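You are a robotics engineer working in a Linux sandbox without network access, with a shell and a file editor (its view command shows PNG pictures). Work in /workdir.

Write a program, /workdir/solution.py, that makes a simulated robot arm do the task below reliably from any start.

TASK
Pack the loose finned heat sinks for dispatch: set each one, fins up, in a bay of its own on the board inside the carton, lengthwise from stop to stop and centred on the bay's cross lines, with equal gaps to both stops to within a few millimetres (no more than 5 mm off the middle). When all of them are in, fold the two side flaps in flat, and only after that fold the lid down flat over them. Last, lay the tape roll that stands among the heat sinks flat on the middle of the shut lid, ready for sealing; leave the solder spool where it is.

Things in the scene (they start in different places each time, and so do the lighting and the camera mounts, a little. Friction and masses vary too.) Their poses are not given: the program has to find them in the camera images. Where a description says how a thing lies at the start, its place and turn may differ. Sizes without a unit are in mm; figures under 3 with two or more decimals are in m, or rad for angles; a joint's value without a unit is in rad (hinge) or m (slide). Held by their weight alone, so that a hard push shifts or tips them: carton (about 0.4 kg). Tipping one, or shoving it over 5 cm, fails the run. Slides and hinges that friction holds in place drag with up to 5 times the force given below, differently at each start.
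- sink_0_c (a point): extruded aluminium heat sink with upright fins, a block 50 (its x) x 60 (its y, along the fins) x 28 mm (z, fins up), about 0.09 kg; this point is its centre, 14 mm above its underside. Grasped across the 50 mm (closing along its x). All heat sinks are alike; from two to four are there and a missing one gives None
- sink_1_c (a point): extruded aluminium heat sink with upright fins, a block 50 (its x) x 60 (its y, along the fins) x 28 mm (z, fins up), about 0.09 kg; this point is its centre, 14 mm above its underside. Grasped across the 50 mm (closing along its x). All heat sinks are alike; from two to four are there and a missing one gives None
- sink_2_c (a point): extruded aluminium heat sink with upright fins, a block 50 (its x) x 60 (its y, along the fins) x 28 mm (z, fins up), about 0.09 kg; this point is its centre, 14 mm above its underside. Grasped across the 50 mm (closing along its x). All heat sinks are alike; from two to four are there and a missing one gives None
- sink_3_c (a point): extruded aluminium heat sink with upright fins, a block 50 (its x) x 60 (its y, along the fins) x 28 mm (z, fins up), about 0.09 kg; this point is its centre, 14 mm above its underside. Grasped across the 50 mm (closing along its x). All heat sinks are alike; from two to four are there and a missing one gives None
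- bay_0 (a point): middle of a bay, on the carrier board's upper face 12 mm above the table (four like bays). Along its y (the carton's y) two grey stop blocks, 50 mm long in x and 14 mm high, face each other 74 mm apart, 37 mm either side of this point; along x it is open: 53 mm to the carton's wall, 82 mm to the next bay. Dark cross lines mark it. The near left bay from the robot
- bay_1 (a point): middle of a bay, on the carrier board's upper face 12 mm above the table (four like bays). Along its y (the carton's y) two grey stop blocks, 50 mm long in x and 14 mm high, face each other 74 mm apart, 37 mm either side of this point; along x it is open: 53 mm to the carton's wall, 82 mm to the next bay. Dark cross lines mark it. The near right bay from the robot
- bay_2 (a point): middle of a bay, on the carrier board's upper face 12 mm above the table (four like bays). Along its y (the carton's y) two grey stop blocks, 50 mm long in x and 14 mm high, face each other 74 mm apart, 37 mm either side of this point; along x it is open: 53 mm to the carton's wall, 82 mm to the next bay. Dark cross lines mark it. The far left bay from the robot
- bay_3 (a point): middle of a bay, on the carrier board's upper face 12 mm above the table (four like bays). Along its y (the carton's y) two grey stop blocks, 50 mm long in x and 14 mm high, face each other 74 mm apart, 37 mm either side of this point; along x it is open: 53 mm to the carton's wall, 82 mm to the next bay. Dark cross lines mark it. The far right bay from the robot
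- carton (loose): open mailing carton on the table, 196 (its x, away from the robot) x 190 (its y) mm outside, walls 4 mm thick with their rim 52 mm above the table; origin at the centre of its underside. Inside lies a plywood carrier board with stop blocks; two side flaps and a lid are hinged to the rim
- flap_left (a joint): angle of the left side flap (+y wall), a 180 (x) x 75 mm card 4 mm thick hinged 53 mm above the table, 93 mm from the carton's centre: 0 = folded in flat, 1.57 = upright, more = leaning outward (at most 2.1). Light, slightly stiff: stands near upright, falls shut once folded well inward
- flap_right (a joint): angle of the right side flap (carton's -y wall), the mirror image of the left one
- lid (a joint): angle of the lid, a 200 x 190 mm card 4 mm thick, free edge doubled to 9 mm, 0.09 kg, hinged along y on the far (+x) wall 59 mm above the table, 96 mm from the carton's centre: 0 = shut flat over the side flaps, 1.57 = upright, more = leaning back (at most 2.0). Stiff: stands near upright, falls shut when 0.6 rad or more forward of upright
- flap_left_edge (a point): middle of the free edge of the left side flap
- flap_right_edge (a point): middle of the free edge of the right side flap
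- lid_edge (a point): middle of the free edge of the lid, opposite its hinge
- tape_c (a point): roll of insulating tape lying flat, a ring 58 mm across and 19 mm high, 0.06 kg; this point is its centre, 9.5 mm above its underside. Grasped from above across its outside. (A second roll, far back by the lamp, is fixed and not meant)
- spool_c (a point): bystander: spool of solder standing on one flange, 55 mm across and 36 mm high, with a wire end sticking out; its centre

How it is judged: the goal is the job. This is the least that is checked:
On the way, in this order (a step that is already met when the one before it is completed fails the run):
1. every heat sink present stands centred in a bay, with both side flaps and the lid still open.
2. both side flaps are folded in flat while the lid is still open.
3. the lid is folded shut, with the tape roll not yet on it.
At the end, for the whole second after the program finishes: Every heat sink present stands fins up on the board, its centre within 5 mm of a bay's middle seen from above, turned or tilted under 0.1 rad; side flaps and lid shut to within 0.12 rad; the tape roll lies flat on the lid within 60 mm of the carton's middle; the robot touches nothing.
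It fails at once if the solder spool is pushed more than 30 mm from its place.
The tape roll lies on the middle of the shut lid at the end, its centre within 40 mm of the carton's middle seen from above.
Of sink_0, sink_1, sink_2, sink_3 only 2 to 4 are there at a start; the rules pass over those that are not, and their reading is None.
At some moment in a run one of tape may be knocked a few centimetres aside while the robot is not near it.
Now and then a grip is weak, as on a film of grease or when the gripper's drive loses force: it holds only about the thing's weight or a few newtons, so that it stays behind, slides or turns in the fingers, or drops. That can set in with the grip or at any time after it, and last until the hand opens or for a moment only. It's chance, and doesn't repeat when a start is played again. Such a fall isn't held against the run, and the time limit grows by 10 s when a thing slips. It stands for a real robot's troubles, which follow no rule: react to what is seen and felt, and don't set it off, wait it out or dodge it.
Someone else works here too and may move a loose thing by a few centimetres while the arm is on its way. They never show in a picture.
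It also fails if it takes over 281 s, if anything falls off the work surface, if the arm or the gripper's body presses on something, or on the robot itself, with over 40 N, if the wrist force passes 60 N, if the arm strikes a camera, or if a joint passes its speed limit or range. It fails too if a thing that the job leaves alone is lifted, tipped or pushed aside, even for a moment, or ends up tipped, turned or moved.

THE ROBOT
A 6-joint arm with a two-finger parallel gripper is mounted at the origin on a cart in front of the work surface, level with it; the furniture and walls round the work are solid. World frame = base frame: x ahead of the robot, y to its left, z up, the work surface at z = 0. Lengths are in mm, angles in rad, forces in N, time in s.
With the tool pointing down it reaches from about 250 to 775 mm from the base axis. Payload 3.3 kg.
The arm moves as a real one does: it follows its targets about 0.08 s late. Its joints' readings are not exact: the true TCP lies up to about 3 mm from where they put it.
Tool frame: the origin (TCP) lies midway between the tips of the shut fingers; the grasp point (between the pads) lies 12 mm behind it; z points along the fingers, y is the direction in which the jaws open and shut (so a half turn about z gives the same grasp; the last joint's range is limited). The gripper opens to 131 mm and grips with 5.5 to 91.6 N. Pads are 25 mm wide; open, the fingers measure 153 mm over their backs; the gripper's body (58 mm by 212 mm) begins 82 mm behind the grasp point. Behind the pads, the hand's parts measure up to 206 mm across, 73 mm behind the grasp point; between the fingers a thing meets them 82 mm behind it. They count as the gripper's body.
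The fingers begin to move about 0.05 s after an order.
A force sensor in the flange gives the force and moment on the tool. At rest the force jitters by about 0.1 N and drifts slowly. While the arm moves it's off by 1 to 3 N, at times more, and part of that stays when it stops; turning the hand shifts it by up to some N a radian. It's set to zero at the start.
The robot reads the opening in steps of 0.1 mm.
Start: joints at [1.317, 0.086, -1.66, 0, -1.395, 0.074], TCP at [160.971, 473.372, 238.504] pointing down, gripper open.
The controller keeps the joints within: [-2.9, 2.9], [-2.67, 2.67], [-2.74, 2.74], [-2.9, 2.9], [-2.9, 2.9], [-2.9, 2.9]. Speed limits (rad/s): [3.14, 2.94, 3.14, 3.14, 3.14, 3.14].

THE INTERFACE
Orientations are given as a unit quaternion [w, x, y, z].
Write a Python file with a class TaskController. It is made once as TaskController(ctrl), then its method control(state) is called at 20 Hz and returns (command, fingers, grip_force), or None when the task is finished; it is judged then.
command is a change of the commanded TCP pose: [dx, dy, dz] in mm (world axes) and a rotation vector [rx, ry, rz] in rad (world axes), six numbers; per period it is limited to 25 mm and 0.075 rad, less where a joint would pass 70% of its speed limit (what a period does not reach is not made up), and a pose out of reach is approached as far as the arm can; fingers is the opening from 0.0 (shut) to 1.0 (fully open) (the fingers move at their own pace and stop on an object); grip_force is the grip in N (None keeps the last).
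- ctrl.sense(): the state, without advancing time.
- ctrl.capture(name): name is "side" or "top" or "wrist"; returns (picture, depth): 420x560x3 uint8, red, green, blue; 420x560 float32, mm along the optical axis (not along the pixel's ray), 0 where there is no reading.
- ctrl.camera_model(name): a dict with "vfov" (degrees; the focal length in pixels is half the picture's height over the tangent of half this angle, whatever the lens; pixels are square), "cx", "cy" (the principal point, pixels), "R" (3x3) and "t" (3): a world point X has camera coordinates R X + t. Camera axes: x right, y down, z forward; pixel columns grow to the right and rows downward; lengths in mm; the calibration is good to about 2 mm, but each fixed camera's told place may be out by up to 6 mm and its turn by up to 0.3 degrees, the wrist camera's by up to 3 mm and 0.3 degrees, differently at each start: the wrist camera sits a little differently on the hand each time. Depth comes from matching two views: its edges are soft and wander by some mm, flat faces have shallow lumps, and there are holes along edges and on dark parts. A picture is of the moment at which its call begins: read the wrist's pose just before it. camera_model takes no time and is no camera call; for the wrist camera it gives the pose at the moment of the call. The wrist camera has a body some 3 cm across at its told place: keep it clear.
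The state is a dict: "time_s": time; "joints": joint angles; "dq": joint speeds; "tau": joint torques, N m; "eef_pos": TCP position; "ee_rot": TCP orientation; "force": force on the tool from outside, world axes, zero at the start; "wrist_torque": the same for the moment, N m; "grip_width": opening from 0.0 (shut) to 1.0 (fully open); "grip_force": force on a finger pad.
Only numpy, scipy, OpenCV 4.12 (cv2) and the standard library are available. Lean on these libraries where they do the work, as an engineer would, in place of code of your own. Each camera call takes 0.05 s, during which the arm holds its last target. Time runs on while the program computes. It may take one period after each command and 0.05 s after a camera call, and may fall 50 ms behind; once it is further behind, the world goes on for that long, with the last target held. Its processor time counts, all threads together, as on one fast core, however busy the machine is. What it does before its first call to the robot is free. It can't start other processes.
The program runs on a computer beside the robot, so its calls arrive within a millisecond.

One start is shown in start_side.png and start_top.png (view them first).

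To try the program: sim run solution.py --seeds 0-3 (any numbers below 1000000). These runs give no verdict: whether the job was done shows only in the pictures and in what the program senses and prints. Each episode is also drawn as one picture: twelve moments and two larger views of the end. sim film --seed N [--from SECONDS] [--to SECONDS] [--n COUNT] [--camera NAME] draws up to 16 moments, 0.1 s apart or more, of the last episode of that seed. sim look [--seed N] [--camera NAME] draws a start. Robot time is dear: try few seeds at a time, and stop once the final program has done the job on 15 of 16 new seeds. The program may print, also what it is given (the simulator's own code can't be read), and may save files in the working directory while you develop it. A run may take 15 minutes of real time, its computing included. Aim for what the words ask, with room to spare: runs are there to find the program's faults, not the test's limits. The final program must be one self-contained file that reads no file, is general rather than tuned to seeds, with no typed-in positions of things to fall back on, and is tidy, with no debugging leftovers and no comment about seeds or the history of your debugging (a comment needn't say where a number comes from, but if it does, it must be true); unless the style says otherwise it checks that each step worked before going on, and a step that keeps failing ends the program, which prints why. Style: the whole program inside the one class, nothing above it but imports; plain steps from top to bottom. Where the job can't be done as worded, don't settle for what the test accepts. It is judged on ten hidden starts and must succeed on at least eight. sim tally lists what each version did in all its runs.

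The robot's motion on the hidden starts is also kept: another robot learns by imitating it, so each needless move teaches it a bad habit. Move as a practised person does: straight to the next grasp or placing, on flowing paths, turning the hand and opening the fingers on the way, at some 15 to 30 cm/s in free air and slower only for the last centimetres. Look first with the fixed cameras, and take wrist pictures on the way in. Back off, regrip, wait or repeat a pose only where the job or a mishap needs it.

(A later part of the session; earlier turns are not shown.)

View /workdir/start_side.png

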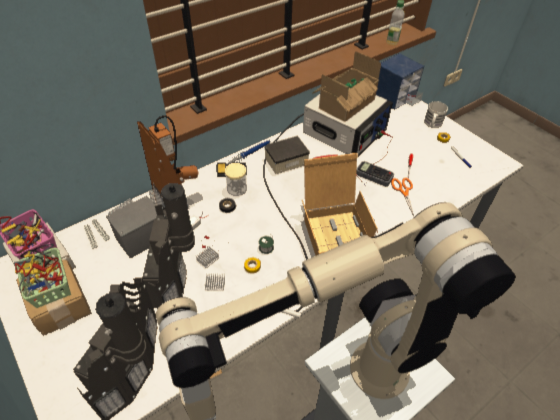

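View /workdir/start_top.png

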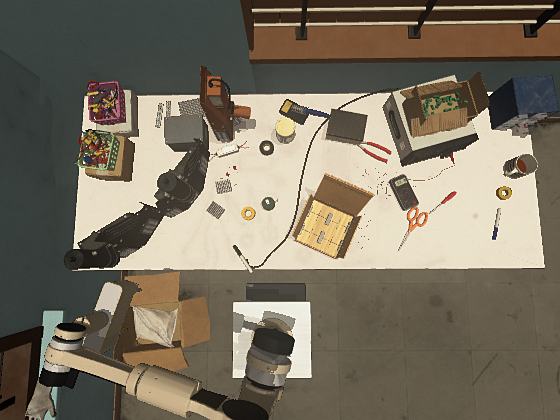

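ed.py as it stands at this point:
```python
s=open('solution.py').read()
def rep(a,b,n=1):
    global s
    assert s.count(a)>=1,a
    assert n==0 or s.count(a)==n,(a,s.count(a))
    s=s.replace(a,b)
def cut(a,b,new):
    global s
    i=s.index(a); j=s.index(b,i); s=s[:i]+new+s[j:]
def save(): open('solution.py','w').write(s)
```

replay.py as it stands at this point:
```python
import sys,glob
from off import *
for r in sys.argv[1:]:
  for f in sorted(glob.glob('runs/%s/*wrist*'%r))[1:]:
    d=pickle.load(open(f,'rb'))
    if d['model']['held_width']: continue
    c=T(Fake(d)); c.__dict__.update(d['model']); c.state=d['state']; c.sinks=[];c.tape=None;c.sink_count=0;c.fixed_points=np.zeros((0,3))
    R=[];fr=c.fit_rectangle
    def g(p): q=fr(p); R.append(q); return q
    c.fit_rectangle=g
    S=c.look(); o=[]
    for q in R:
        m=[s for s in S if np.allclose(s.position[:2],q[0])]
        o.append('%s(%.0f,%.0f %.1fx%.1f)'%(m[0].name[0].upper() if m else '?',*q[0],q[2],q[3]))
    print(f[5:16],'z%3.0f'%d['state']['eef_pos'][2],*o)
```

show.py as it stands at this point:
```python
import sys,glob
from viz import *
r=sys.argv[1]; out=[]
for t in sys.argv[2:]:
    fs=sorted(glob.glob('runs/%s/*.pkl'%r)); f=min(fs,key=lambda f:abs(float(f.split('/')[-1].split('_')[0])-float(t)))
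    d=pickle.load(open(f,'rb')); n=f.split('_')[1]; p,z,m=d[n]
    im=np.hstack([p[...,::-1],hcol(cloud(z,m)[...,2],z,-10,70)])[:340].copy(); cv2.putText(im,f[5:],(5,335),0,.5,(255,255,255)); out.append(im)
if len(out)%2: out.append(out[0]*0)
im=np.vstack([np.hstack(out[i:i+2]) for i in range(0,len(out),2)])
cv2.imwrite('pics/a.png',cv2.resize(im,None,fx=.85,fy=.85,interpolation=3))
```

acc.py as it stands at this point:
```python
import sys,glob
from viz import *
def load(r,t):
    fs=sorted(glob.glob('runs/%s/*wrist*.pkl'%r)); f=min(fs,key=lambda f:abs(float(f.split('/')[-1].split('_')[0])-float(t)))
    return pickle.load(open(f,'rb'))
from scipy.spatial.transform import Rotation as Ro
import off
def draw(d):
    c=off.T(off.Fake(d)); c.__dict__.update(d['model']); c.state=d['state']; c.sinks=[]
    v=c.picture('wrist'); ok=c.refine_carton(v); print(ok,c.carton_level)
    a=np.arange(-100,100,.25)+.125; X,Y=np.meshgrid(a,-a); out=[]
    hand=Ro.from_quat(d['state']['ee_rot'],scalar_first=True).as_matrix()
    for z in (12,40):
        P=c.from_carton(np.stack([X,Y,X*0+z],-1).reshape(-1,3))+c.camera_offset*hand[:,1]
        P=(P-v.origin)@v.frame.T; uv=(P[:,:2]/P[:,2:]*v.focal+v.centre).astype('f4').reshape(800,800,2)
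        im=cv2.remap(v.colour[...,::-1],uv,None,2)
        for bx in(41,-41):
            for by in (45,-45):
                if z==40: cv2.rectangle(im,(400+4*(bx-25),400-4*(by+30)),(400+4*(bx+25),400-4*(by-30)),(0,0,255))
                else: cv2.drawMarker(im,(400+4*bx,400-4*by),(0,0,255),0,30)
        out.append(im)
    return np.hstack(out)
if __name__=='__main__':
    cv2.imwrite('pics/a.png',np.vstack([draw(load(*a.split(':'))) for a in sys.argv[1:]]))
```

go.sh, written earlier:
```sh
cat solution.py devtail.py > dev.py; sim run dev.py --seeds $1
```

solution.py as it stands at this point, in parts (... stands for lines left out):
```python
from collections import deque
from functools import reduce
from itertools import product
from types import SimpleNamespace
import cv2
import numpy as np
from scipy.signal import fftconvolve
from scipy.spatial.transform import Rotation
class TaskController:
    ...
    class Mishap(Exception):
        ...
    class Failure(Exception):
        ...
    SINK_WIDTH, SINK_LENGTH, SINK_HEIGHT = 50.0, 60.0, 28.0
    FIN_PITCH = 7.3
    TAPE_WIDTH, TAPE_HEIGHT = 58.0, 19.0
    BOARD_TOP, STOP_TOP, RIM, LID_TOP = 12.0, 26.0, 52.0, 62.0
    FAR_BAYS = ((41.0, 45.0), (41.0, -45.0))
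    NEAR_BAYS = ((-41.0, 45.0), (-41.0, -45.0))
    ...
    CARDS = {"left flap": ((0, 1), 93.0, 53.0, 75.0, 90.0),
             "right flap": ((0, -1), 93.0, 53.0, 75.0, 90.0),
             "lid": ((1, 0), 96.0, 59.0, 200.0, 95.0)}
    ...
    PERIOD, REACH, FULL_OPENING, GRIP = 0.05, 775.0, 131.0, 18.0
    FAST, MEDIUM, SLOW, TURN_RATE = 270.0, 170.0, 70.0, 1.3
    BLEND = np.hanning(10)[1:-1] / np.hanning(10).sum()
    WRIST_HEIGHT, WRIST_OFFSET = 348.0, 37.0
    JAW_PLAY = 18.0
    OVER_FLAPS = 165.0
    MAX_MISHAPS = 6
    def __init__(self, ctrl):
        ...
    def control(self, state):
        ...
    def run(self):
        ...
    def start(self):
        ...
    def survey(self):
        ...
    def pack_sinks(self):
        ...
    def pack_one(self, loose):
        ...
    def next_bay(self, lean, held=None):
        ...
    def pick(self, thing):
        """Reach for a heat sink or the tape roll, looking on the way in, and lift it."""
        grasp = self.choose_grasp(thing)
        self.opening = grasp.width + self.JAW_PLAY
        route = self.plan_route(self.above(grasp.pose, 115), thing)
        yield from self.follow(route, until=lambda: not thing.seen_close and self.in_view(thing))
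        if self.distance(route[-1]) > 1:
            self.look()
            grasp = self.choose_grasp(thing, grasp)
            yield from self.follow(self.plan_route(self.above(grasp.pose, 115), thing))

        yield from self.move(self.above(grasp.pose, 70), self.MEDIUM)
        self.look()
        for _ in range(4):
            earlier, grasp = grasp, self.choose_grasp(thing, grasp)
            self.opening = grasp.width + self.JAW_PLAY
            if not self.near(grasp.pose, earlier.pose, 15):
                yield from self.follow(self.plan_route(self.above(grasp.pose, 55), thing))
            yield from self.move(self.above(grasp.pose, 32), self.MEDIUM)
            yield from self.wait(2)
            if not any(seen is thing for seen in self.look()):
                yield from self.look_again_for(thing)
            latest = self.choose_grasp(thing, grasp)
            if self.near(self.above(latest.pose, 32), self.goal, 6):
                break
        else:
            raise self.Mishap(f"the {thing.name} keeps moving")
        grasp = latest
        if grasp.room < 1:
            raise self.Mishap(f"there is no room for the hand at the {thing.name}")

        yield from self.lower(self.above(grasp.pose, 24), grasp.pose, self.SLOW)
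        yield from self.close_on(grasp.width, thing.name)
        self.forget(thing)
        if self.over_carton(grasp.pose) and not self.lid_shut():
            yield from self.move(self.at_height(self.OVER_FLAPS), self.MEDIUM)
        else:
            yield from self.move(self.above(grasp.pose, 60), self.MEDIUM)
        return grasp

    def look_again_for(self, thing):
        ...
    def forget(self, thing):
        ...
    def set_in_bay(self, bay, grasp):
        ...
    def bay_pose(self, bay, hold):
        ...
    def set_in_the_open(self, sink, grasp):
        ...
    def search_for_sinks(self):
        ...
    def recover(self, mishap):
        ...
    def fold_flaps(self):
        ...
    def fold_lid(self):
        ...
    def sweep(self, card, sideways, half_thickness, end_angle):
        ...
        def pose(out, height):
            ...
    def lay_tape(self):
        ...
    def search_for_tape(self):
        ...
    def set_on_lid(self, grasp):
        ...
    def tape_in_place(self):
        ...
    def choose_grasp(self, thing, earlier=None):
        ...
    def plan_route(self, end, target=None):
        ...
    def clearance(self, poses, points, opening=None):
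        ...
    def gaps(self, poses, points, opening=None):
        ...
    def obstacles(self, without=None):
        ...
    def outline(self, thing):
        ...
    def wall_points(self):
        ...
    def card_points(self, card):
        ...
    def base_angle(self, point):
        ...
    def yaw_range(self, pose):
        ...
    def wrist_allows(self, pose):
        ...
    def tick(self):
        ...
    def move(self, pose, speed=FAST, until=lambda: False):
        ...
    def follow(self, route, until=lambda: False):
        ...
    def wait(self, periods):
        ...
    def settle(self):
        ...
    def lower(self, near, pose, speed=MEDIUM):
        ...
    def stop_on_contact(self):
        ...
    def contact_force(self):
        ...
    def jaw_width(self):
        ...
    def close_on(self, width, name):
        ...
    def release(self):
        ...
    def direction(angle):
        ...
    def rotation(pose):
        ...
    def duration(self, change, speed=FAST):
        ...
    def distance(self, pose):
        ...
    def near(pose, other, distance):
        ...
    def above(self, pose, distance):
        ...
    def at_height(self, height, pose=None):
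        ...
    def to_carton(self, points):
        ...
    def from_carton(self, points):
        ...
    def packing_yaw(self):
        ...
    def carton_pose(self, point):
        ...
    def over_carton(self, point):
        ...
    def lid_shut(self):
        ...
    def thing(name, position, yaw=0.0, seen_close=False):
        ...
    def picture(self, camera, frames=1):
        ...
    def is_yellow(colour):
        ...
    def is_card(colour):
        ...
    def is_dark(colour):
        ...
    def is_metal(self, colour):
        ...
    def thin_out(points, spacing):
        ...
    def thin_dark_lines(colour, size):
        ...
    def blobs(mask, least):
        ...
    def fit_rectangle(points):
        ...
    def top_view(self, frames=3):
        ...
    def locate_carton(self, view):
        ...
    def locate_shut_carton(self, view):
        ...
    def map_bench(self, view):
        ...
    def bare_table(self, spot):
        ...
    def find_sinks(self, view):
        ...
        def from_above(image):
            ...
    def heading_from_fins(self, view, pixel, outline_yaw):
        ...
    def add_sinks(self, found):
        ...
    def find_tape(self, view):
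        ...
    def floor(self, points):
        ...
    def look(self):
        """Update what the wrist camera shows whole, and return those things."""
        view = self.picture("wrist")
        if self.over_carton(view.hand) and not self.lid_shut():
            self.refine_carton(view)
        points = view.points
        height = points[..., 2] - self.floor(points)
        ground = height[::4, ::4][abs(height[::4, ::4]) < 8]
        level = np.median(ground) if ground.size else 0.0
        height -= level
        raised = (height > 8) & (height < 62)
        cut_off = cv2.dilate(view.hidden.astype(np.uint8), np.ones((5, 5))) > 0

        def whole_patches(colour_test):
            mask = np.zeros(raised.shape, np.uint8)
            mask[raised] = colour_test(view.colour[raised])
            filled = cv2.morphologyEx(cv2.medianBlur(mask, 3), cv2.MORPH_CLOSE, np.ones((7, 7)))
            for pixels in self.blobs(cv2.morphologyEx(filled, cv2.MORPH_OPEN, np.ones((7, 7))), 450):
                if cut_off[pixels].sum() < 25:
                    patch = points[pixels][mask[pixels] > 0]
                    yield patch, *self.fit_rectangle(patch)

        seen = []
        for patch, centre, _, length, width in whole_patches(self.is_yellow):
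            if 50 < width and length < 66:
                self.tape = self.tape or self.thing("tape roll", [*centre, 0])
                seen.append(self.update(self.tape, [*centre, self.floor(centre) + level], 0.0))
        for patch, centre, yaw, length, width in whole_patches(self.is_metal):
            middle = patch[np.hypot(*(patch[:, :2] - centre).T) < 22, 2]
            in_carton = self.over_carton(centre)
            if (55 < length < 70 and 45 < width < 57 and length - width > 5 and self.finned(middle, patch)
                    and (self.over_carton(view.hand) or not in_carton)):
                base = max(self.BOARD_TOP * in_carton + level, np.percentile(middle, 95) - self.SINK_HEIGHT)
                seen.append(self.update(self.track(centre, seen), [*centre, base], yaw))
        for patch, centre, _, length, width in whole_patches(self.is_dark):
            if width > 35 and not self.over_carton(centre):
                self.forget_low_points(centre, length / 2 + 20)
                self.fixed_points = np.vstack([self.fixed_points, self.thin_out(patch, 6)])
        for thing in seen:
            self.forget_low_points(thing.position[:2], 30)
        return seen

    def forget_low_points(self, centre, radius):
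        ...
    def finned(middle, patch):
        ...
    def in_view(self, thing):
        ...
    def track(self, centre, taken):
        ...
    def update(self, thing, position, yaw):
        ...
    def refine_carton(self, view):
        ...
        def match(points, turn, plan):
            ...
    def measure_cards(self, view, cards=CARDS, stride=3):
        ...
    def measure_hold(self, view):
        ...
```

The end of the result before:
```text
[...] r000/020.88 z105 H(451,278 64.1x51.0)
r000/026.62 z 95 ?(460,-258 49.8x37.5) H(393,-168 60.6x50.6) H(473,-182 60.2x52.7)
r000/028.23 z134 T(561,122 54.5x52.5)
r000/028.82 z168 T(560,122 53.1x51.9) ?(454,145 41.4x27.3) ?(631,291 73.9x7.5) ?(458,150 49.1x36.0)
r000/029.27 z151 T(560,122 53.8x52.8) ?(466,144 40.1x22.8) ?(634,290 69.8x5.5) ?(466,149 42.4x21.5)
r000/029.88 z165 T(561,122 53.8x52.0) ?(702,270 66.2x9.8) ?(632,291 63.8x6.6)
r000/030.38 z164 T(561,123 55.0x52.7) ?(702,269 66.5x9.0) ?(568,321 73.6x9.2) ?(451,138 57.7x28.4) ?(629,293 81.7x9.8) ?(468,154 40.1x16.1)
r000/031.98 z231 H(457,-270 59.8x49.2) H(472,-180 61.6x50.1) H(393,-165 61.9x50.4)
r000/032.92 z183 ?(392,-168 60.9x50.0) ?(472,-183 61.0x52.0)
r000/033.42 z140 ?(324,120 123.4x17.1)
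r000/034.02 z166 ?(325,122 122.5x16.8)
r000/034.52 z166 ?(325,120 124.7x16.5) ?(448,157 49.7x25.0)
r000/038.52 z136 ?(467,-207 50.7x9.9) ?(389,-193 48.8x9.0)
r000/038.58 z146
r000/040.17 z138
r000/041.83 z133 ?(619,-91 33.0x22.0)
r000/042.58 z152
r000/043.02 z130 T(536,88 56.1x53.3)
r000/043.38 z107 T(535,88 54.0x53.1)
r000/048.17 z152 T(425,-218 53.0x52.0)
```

```bash
cd /workdir; cat > p7.py <<'E'
from ed import *
rep("yield patch, *self.fit_rectangle(patch)","yield patch, *self.fit_rectangle(patch[patch[:, 2] > np.percentile(patch[:, 2], 30)])")
rep("if 50 < width and length < 66","if 48 < width and length < 66")
rep("55 < length < 70 and 45 < width < 57 and length - width > 5","54 < length < 71 and 44 < width < 57 and length - width > 4")
rep("grasp.room < 1","grasp.room < 3")
save()
E
python3 p7.py; python3 replay.py r000 r001 r002 r003 r006 r004 r005 | grep -o '[HT?]([^)]*)' | awk -F'[ x)]' '{k=substr($1,1,1); if(k!="?"){n[k]++; if(!(k in a)||$2<a[k])a[k]=$2; if($2>b[k])b[k]=$2; if(!(k in c)||$3<c[k])c[k]=$3; if($3>d[k])d[k]=$3} else if($2>54&&$3>40) print} END{for(k in n)print k,n[k],a[k],b[k],c[k],d[k]}'; python3 replay.py r004 r005| grep -E 'z( 9|10)'; sh go.sh 2,3,6,7
```

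```text
?(799,15 56.4x49.2)
?(798,20 54.7x54.4)
?(392,-169 61.4x49.0)
?(471,-183 61.0x50.3)
?(411,-285 80.4x46.0)
?(795,15 54.1x53.8)
T 87 48.6 51.8 48.3 50.9
H 207 59.1 63.2 46.3 52.9
r004/009.39 z100 H(454,-223 61.1x48.8)
r004/016.39 z101 ?(750,-462 77.6x10.9) H(429,-310 61.6x49.1)
r004/024.25 z 95 ?(411,-333 25.6x9.5) ?(431,-300 47.6x38.9) H(455,-224 61.1x48.5) H(376,-202 61.6x47.8)
r005/008.45 z 99 H(488,-298 61.6x48.2)
r005/016.35 z100 H(452,-380 62.3x48.3)
r005/023.65 z 95 H(449,-381 60.6x47.4) H(413,-265 62.2x48.1) H(488,-299 61.3x48.8)
seed 2: ran (33.61 s, 0.16 s of it while the program computed)
  peaks (forces smoothed over 0.04 s; joint_speed as a share of its limit): {'wrist_N': 3.64, 'joint_speed': 0.44}; upsets: ['sink_0 was moved 19 mm at 4.2 s']
  printed:
    runs/r008
    Stopped: the bays' cross lines are not to be seen
    n 4 err [array([-0.54,  0.55, -0.01]), array([-0.71, -0.76, -0.01]), array([-0.99,  0.34, -0.03])] tape [-16.27 525.77] [1.82 1.87 1.82]
seed 3: stopped at 44.87 s: the force at the wrist passed 60 N (44.87 s, 0.14 s of it while the program computed)
  peaks (forces smoothed over 0.04 s; joint_speed as a share of its limit): {'wrist_N': 65.39, 'joint_speed': 0.49}; upsets: ['sink_0 was moved 25 mm at 1.6 s', 'tape knocked at 39.0 s']
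  printed:
    runs/r007
seed 6: ran (42.11 s, 0.31 s of it while the program computed)
  peaks (forces smoothed over 0.04 s; joint_speed as a share of its limit): {'wrist_N': 3.59, 'joint_speed': 0.41}; upsets: ['tape knocked at 8.6 s']
  printed:
    runs/r010
    Done: heat sinks packed, carton shut, tape roll on the lid.
    n 3 err [array([-0.53, -0.01,  0.01]), array([-0.29,  0.79, -0.  ]), array([0.07, 0.46, 0.01])] tape [-0.14  1.09] [-0.   -0.02  0.05]
seed 7: ran (50.23 s, 0.47 s of it while the program computed)
  peaks (forces smoothed over 0.04 s; joint_speed as a share of its limit): {'wrist_N': 3.68, 'joint_speed': 0.52}; upsets: ['tape knocked at 13.7 s']
  printed:
    runs/r009
    9.7 s: the heat sink does not stand centred in its bay
    17.8 s: the heat sink does not stand centred in its bay
    Done: heat sinks packed, carton shut, tape roll on the lid.
    n 4 err [array([-1.1 , -2.2 ,  0.03]), array([-0.98, -1.12,  0.01]), array([0.39, 0.79, 0.  ]), array([-0.72,  0.45, -0.01])] tape [-1.35  0.68] [-0.01 -0.02  0.01]
seed 2 drawn, picture: /workdir/pics/film_20_2.png
seed 3 drawn, picture: /workdir/pics/film_20_3.png
seed 6 drawn, picture: /workdir/pics/film_20_6.png
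seed 7 drawn, picture: /workdir/pics/film_20_7.png
4 run
```

```bash
cd /workdir; awk '$1>23' runs/r008/log.txt; echo; awk '$1>26' runs/r007/log.txt; tail -12 runs/r007/traj.txt|cut -d' ' -f1-18; echo;  awk '$1<19' runs/r009/log.txt; python3 show.py r008 31.5 33; cp pics/a.png pics/b.png;  python3 show.py r007 42 43 43.5 44.3; python3 -c "
import cv2,numpy as np
cv2.imwrite('pics/b.png',np.vstack([cv2.imread('pics/b.png'),cv2.imread('pics/a.png')]))"; python3 acc.py r009:9.7 r009:17.8
```

View /workdir/pics/b.png

View /workdir/pics/a.png

```text
23.65 cards [1.82 1.87 1.82]
23.65 carton True [ 431.98 -323.16] -0.440 -0.5
23.65 look [ 412.93 -265.63   95.13] [('h', array([ 448.96, -381.72,   11.71]), 1.14, (41.0, -45.0), array([ 40.29, -45.76])), ('h', array([ 413.28, -264.26,   11.71]), 1.16, (-41.0, 45.0), array([-41.99,  45.34]))]
23.65 route [array([566.87, 177.7 , 121.55,   1.82,   0.  ,  -0.3 ])] 0.008
26.96 look [568.06 169.99 117.14] [('h', array([561.35, 207.34,   0.27]), 1.84, None, '')]
27.31 look [565.7  190.45  71.79] [('h', array([561.02, 206.4 ,   0.26]), 1.83, None, '')]
28.21 close [561.02 206.4   12.26   1.83   0.    -0.3 ]
28.46 closed 49.82753468516543
28.81 picked namespace(pose=array([561.02, 206.4 ,  12.26,   1.83,   0.  ,  -0.3 ]), height=12, width=50.0, direct=True, cost=np.float64(5.370248738439167), room=np.float64(20.68850326538086))
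28.81 route [array([489.52, -25.23, 175.  ,   0.29,   0.  ,  -0.3 ]), array([ 375.47, -346.97,  175.  ,   -2.01,    0.  ,   -0.3 ])] 0.012
31.81 carton False [ 431.98 -323.16] -0.440 -0.5
32.26 carton False [ 431.98 -323.16] -0.440 -0.5

26.09 look [421.78 287.31 113.44] [('t', array([452.31, 137.37,  -0.96]), 0.0, None, ''), ('h', array([449.1 , 268.6 ,  -0.96]), 2.29, None, '')]
26.44 look [437.01 285.22  70.14] [('t', array([452.32, 137.29,  -0.54]), 0.0, None, ''), ('h', array([448.53, 269.03,  -0.54]), 2.29, None, '')]
27.34 close [448.53 269.03  11.46  -0.85   0.    -0.3 ]
27.59 closed 49.82753468516543
27.94 picked namespace(pose=array([448.53, 269.03,  11.46,  -0.85,   0.  ,  -0.3 ]), height=12, width=50.0, direct=True, cost=np.float64(3.36414661102589), room=np.float64(10.609725952148438))
27.94 route [array([ 363.08, -203.26,  175.  ,   -1.71,    0.  ,   -0.3 ]), array([ 350.07, -288.95,  175.  ,   -1.86,    0.  ,   -0.3 ])] 0.014
30.14 cards [1.78 1.93 1.81]
30.14 carton True [ 402.38 -256.67] -0.290 -1.0
30.14 hold namespace(centre=array([-3.82,  0.  , -1.7 ]), pitch=np.float64(0.3550146099885764), roll=0.0)
30.69 carton False [ 402.38 -256.67] -0.290 -1.0
30.69 hold namespace(centre=array([-3.84,  0.  , -1.81]), pitch=np.float64(0.3595444915454532), roll=0.0)
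31.74 release [ 349.03 -292.14   25.84   -1.86    0.     -0.36] [0.1  1.09 1.03] [-0.84 -1.43 -0.83]
32.54 carton False [ 402.38 -256.67] -0.290 -1.0
32.54 look [ 345.95 -293.61   95.47] [('h', array([ 350.  , -290.26,   11.15]), 1.28, (-41.0, -45.0), array([-40.61, -47.15]))]
36.59 cards [0.03 0.02 1.81]
39.79 cards [0.03 0.02 0.69]
40.24 cards [0.03 0.02 0.69]
42.59 cards [0.03 0.02 0.05]
42.59 route [array([410.39, 131.13, 121.  ,  -1.86,   0.  ,   0.  ])] 0.004
43.79 look [411.31 121.61 118.4 ] [('t', array([408.68, 134.95,  -0.13]), 0.0, None, '')]
44.19 look [410.46 131.39  61.53] [('t', array([409.17, 133.81,   0.2 ]), 0.0, None, '')]
44.292 408.854 131.88 50.07 408.862 134.543 40.588 -1.86 0.0 0.0 0.28 -0.498 -0.248 -1.788 -1.842 -0.822 76.0 0.0
44.342 409.185 132.595 46.987 408.827 134.612 37.338 -1.86 0.0 0.0 0.291 -0.278 -0.248 -1.23 -1.401 0.261 76.0 0.0
44.392 410.111 133.619 43.581 408.88 134.483 34.57 -1.86 0.0 0.0 0.07 -0.156 -0.248 -0.284 -0.836 0.217 76.0 0.0
44.442 410.193 134.201 39.969 408.976 134.255 31.743 -1.86 0.0 0.0 -0.196 -0.088 -0.248 -1.005 -1.736 -0.111 76.0 0.0
44.492 409.744 134.378 36.585 409.069 134.036 28.563 -1.86 0.0 0.0 -0.379 -0.041 -0.248 -0.995 -0.803 -0.223 76.0 0.0
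44.542 409.354 134.363 33.485 409.132 133.888 25.118 -1.86 0.0 0.0 -0.474 -0.017 -0.248 -1.844 -1.199 -0.524 76.0 0.0
44.592 409.198 134.301 30.407 409.16 133.82 21.642 -1.86 0.0 0.0 -0.519 -0.027 -0.248 -1.125 -1.605 0.281 76.0 0.0
44.642 409.157 134.293 27.151 409.167 133.806 18.203 -1.86 0.0 0.0 -0.536 -0.078 -0.248 -0.596 -1.552 0.048 76.0 0.0
44.692 409.098 134.263 23.664 409.167 133.806 14.863 -1.86 0.0 0.0 -0.529 -0.153 -0.248 -1.45 -1.661 -0.641 76.0 0.0
44.742 408.954 134.205 20.038 409.167 133.806 11.838 -1.86 0.0 0.0 -0.488 -0.23 -0.248 -1.505 -1.927 0.257 76.0 0.0
44.792 408.786 134.123 16.457 409.167 133.806 9.385 -1.86 0.0 0.0 -0.412 -0.293 -0.248 -0.911 -1.638 -0.145 76.0 0.0
44.842 408.694 134.074 13.567 408.694 134.074 14.567 -1.86 0.0 0.0 -0.412 -0.293 -0.248 -10.179 -3.069 71.865 76.0 35.911

0.00 cards [1.86 1.86 1.71]
0.00 survey [ 439.83 -224.22   -0.38] {'left flap': np.float64(1.8611107731254841), 'right flap': np.float64(1.8618660061982875), 'lid': np.float64(1.7128350283809701)} [(array([428., 269.,   0.]), np.float64(1.22)), (array([572.,   1.,   0.]), np.float64(1.66)), (array([588., 133.,   0.]), np.float64(2.05)), (array([692.,  25.,   0.]), np.float64(2.36))] [446.03  41.16   0.  ] 0.6799774
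0.00 route [array([421.35, 250.72, 125.34,   1.22,   0.  ,  -0.17])] 0.008
2.15 look [416.39 256.4  125.32] [('h', array([425.93, 265.97,   0.02]), 1.22, None, '')]
2.50 look [426.56 257.56  74.5 ] [('h', array([425.87, 266.05,   0.25]), 1.19, None, '')]
3.40 close [425.87 266.05  12.25   1.19   0.    -0.17]
3.65 closed 49.82753468516543
4.00 picked namespace(pose=array([425.87, 266.05,  12.25,   1.19,   0.  ,  -0.17]), height=12, width=50.0, direct=True, cost=np.float64(4.099877174338564), room=np.float64(46.78020095825195))
4.00 route [array([449.97,  75.26, 175.  ,  -0.06,   0.17,  -0.17]), array([ 491.74, -196.77,  175.  ,   -1.95,    0.42,   -0.17])] 0.012
6.50 cards [1.86 1.86 1.74]
6.50 carton True [ 430.67 -222.87] -0.391 -1.1
6.50 hold namespace(centre=array([-0.14,  0.  , -1.83]), pitch=np.float64(0.19597327390490848), roll=0.0)
7.05 cards [1.86 1.78 1.74]
7.05 carton True [ 431.1 -223.5] -0.392 -0.8
7.05 hold namespace(centre=array([-0.18,  0.  , -1.81]), pitch=np.float64(0.19465537590492912), roll=0.0)
8.05 release [ 483.25 -196.95   33.79   -1.96    0.42   -0.19] [-1.54 -0.65  0.82] [-3.25 -1.08 -1.15]
8.80 cards [1.86 1.78 1.74]
8.80 carton True [ 430.92 -224.1 ] -0.393 -0.6
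8.80 look [ 483.28 -196.78   91.69] []
9.25 cards [1.87 1.78 1.74]
9.25 carton True [ 431.18 -223.16] -0.392 -1.0
9.25 look [ 485.64 -196.96  166.7 ] []
9.70 MISHAP the heat sink does not stand centred in its bay
10.15 cards [1.87 1.78 1.74]
10.15 carton True [ 431.18 -223.21] -0.392 -1.1
10.15 look [ 484.45 -196.71  166.61] [('h', array([ 484.4 , -198.91,   10.87]), 1.16, (41.0, 45.0), array([39.9, 42.8]))]
10.15 route [array([ 518.75, -117.77,  165.  ,   -1.77,    0.25,   -0.12]), array([572.  ,   1.  , 127.  ,  -1.48,   0.  ,   0.  ])] 0.012
11.25 look [570.41 -10.13 121.48] [('h', array([565.91,  -0.36,   0.23]), 1.66, None, ''), ('h', array([682.41,  33.53,   0.23]), 2.36, None, '')]
11.65 look [569.89  -2.02  67.63] [('h', array([566.08,  -0.75,   0.35]), 1.65, None, '')]
12.55 close [566.08  -0.75  12.35  -1.49   0.     0.  ]
12.80 closed 49.82753468516543
13.15 picked namespace(pose=array([566.08,  -0.75,  12.35,  -1.49,   0.  ,   0.  ]), height=12, width=50.0, direct=True, cost=np.float64(0.49877449294630183), room=np.float64(35.140594482421875))
13.15 route [array([548.64, -42.57, 175.  ,  -1.56,   0.05,   0.  ]), array([ 449.81, -279.61,  175.  ,   -1.96,    0.36,    0.  ])] 0.028
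14.55 cards [1.87 1.78 1.74]
14.55 carton True [ 432.09 -222.27] -0.391 -0.0
14.55 hold namespace(centre=array([ 0.04,  0.  , -3.65]), pitch=np.float64(0.026953795863854716), roll=0.0)
15.10 cards [1.87 1.78 1.74]
15.10 carton True [ 432.52 -222.92] -0.393 0.2
15.10 hold namespace(centre=array([ 0.07,  0.  , -3.65]), pitch=np.float64(0.029092781913013566), roll=0.0)
16.10 release [ 451.48 -279.52   32.31   -1.96    0.38   -0.03] [-0.63  1.05  1.65] [-3.86 -1.43 -0.75]
16.90 cards [1.87 1.78 1.74]
16.90 carton True [ 432.25 -223.26] -0.391 0.3
16.90 look [ 452.31 -279.37  100.25] []
17.35 cards [1.87 1.78 1.74]
17.35 carton True [ 432.46 -222.63] -0.391 0.3
17.35 look [ 453.41 -280.4   166.55] []
17.80 MISHAP the heat sink does not stand centred in its bay
18.25 cards [1.87 1.78 1.74]
18.25 carton True [ 432.39 -222.61] -0.389 0.0
18.25 look [ 452.86 -279.23  167.05] [('h', array([ 452.4 , -277.98,   10.77]), 1.16, (41.0, -45.0), array([ 39.53, -43.64]))]
18.25 route [array([ 503.61, -124.62,  165.  ,   -1.49,    0.23,   -0.02]), array([682.41,  33.53, 127.23,  -0.79,   0.  ,   0.  ])] 0.016
True -0.97660065
True 0.27561188
```

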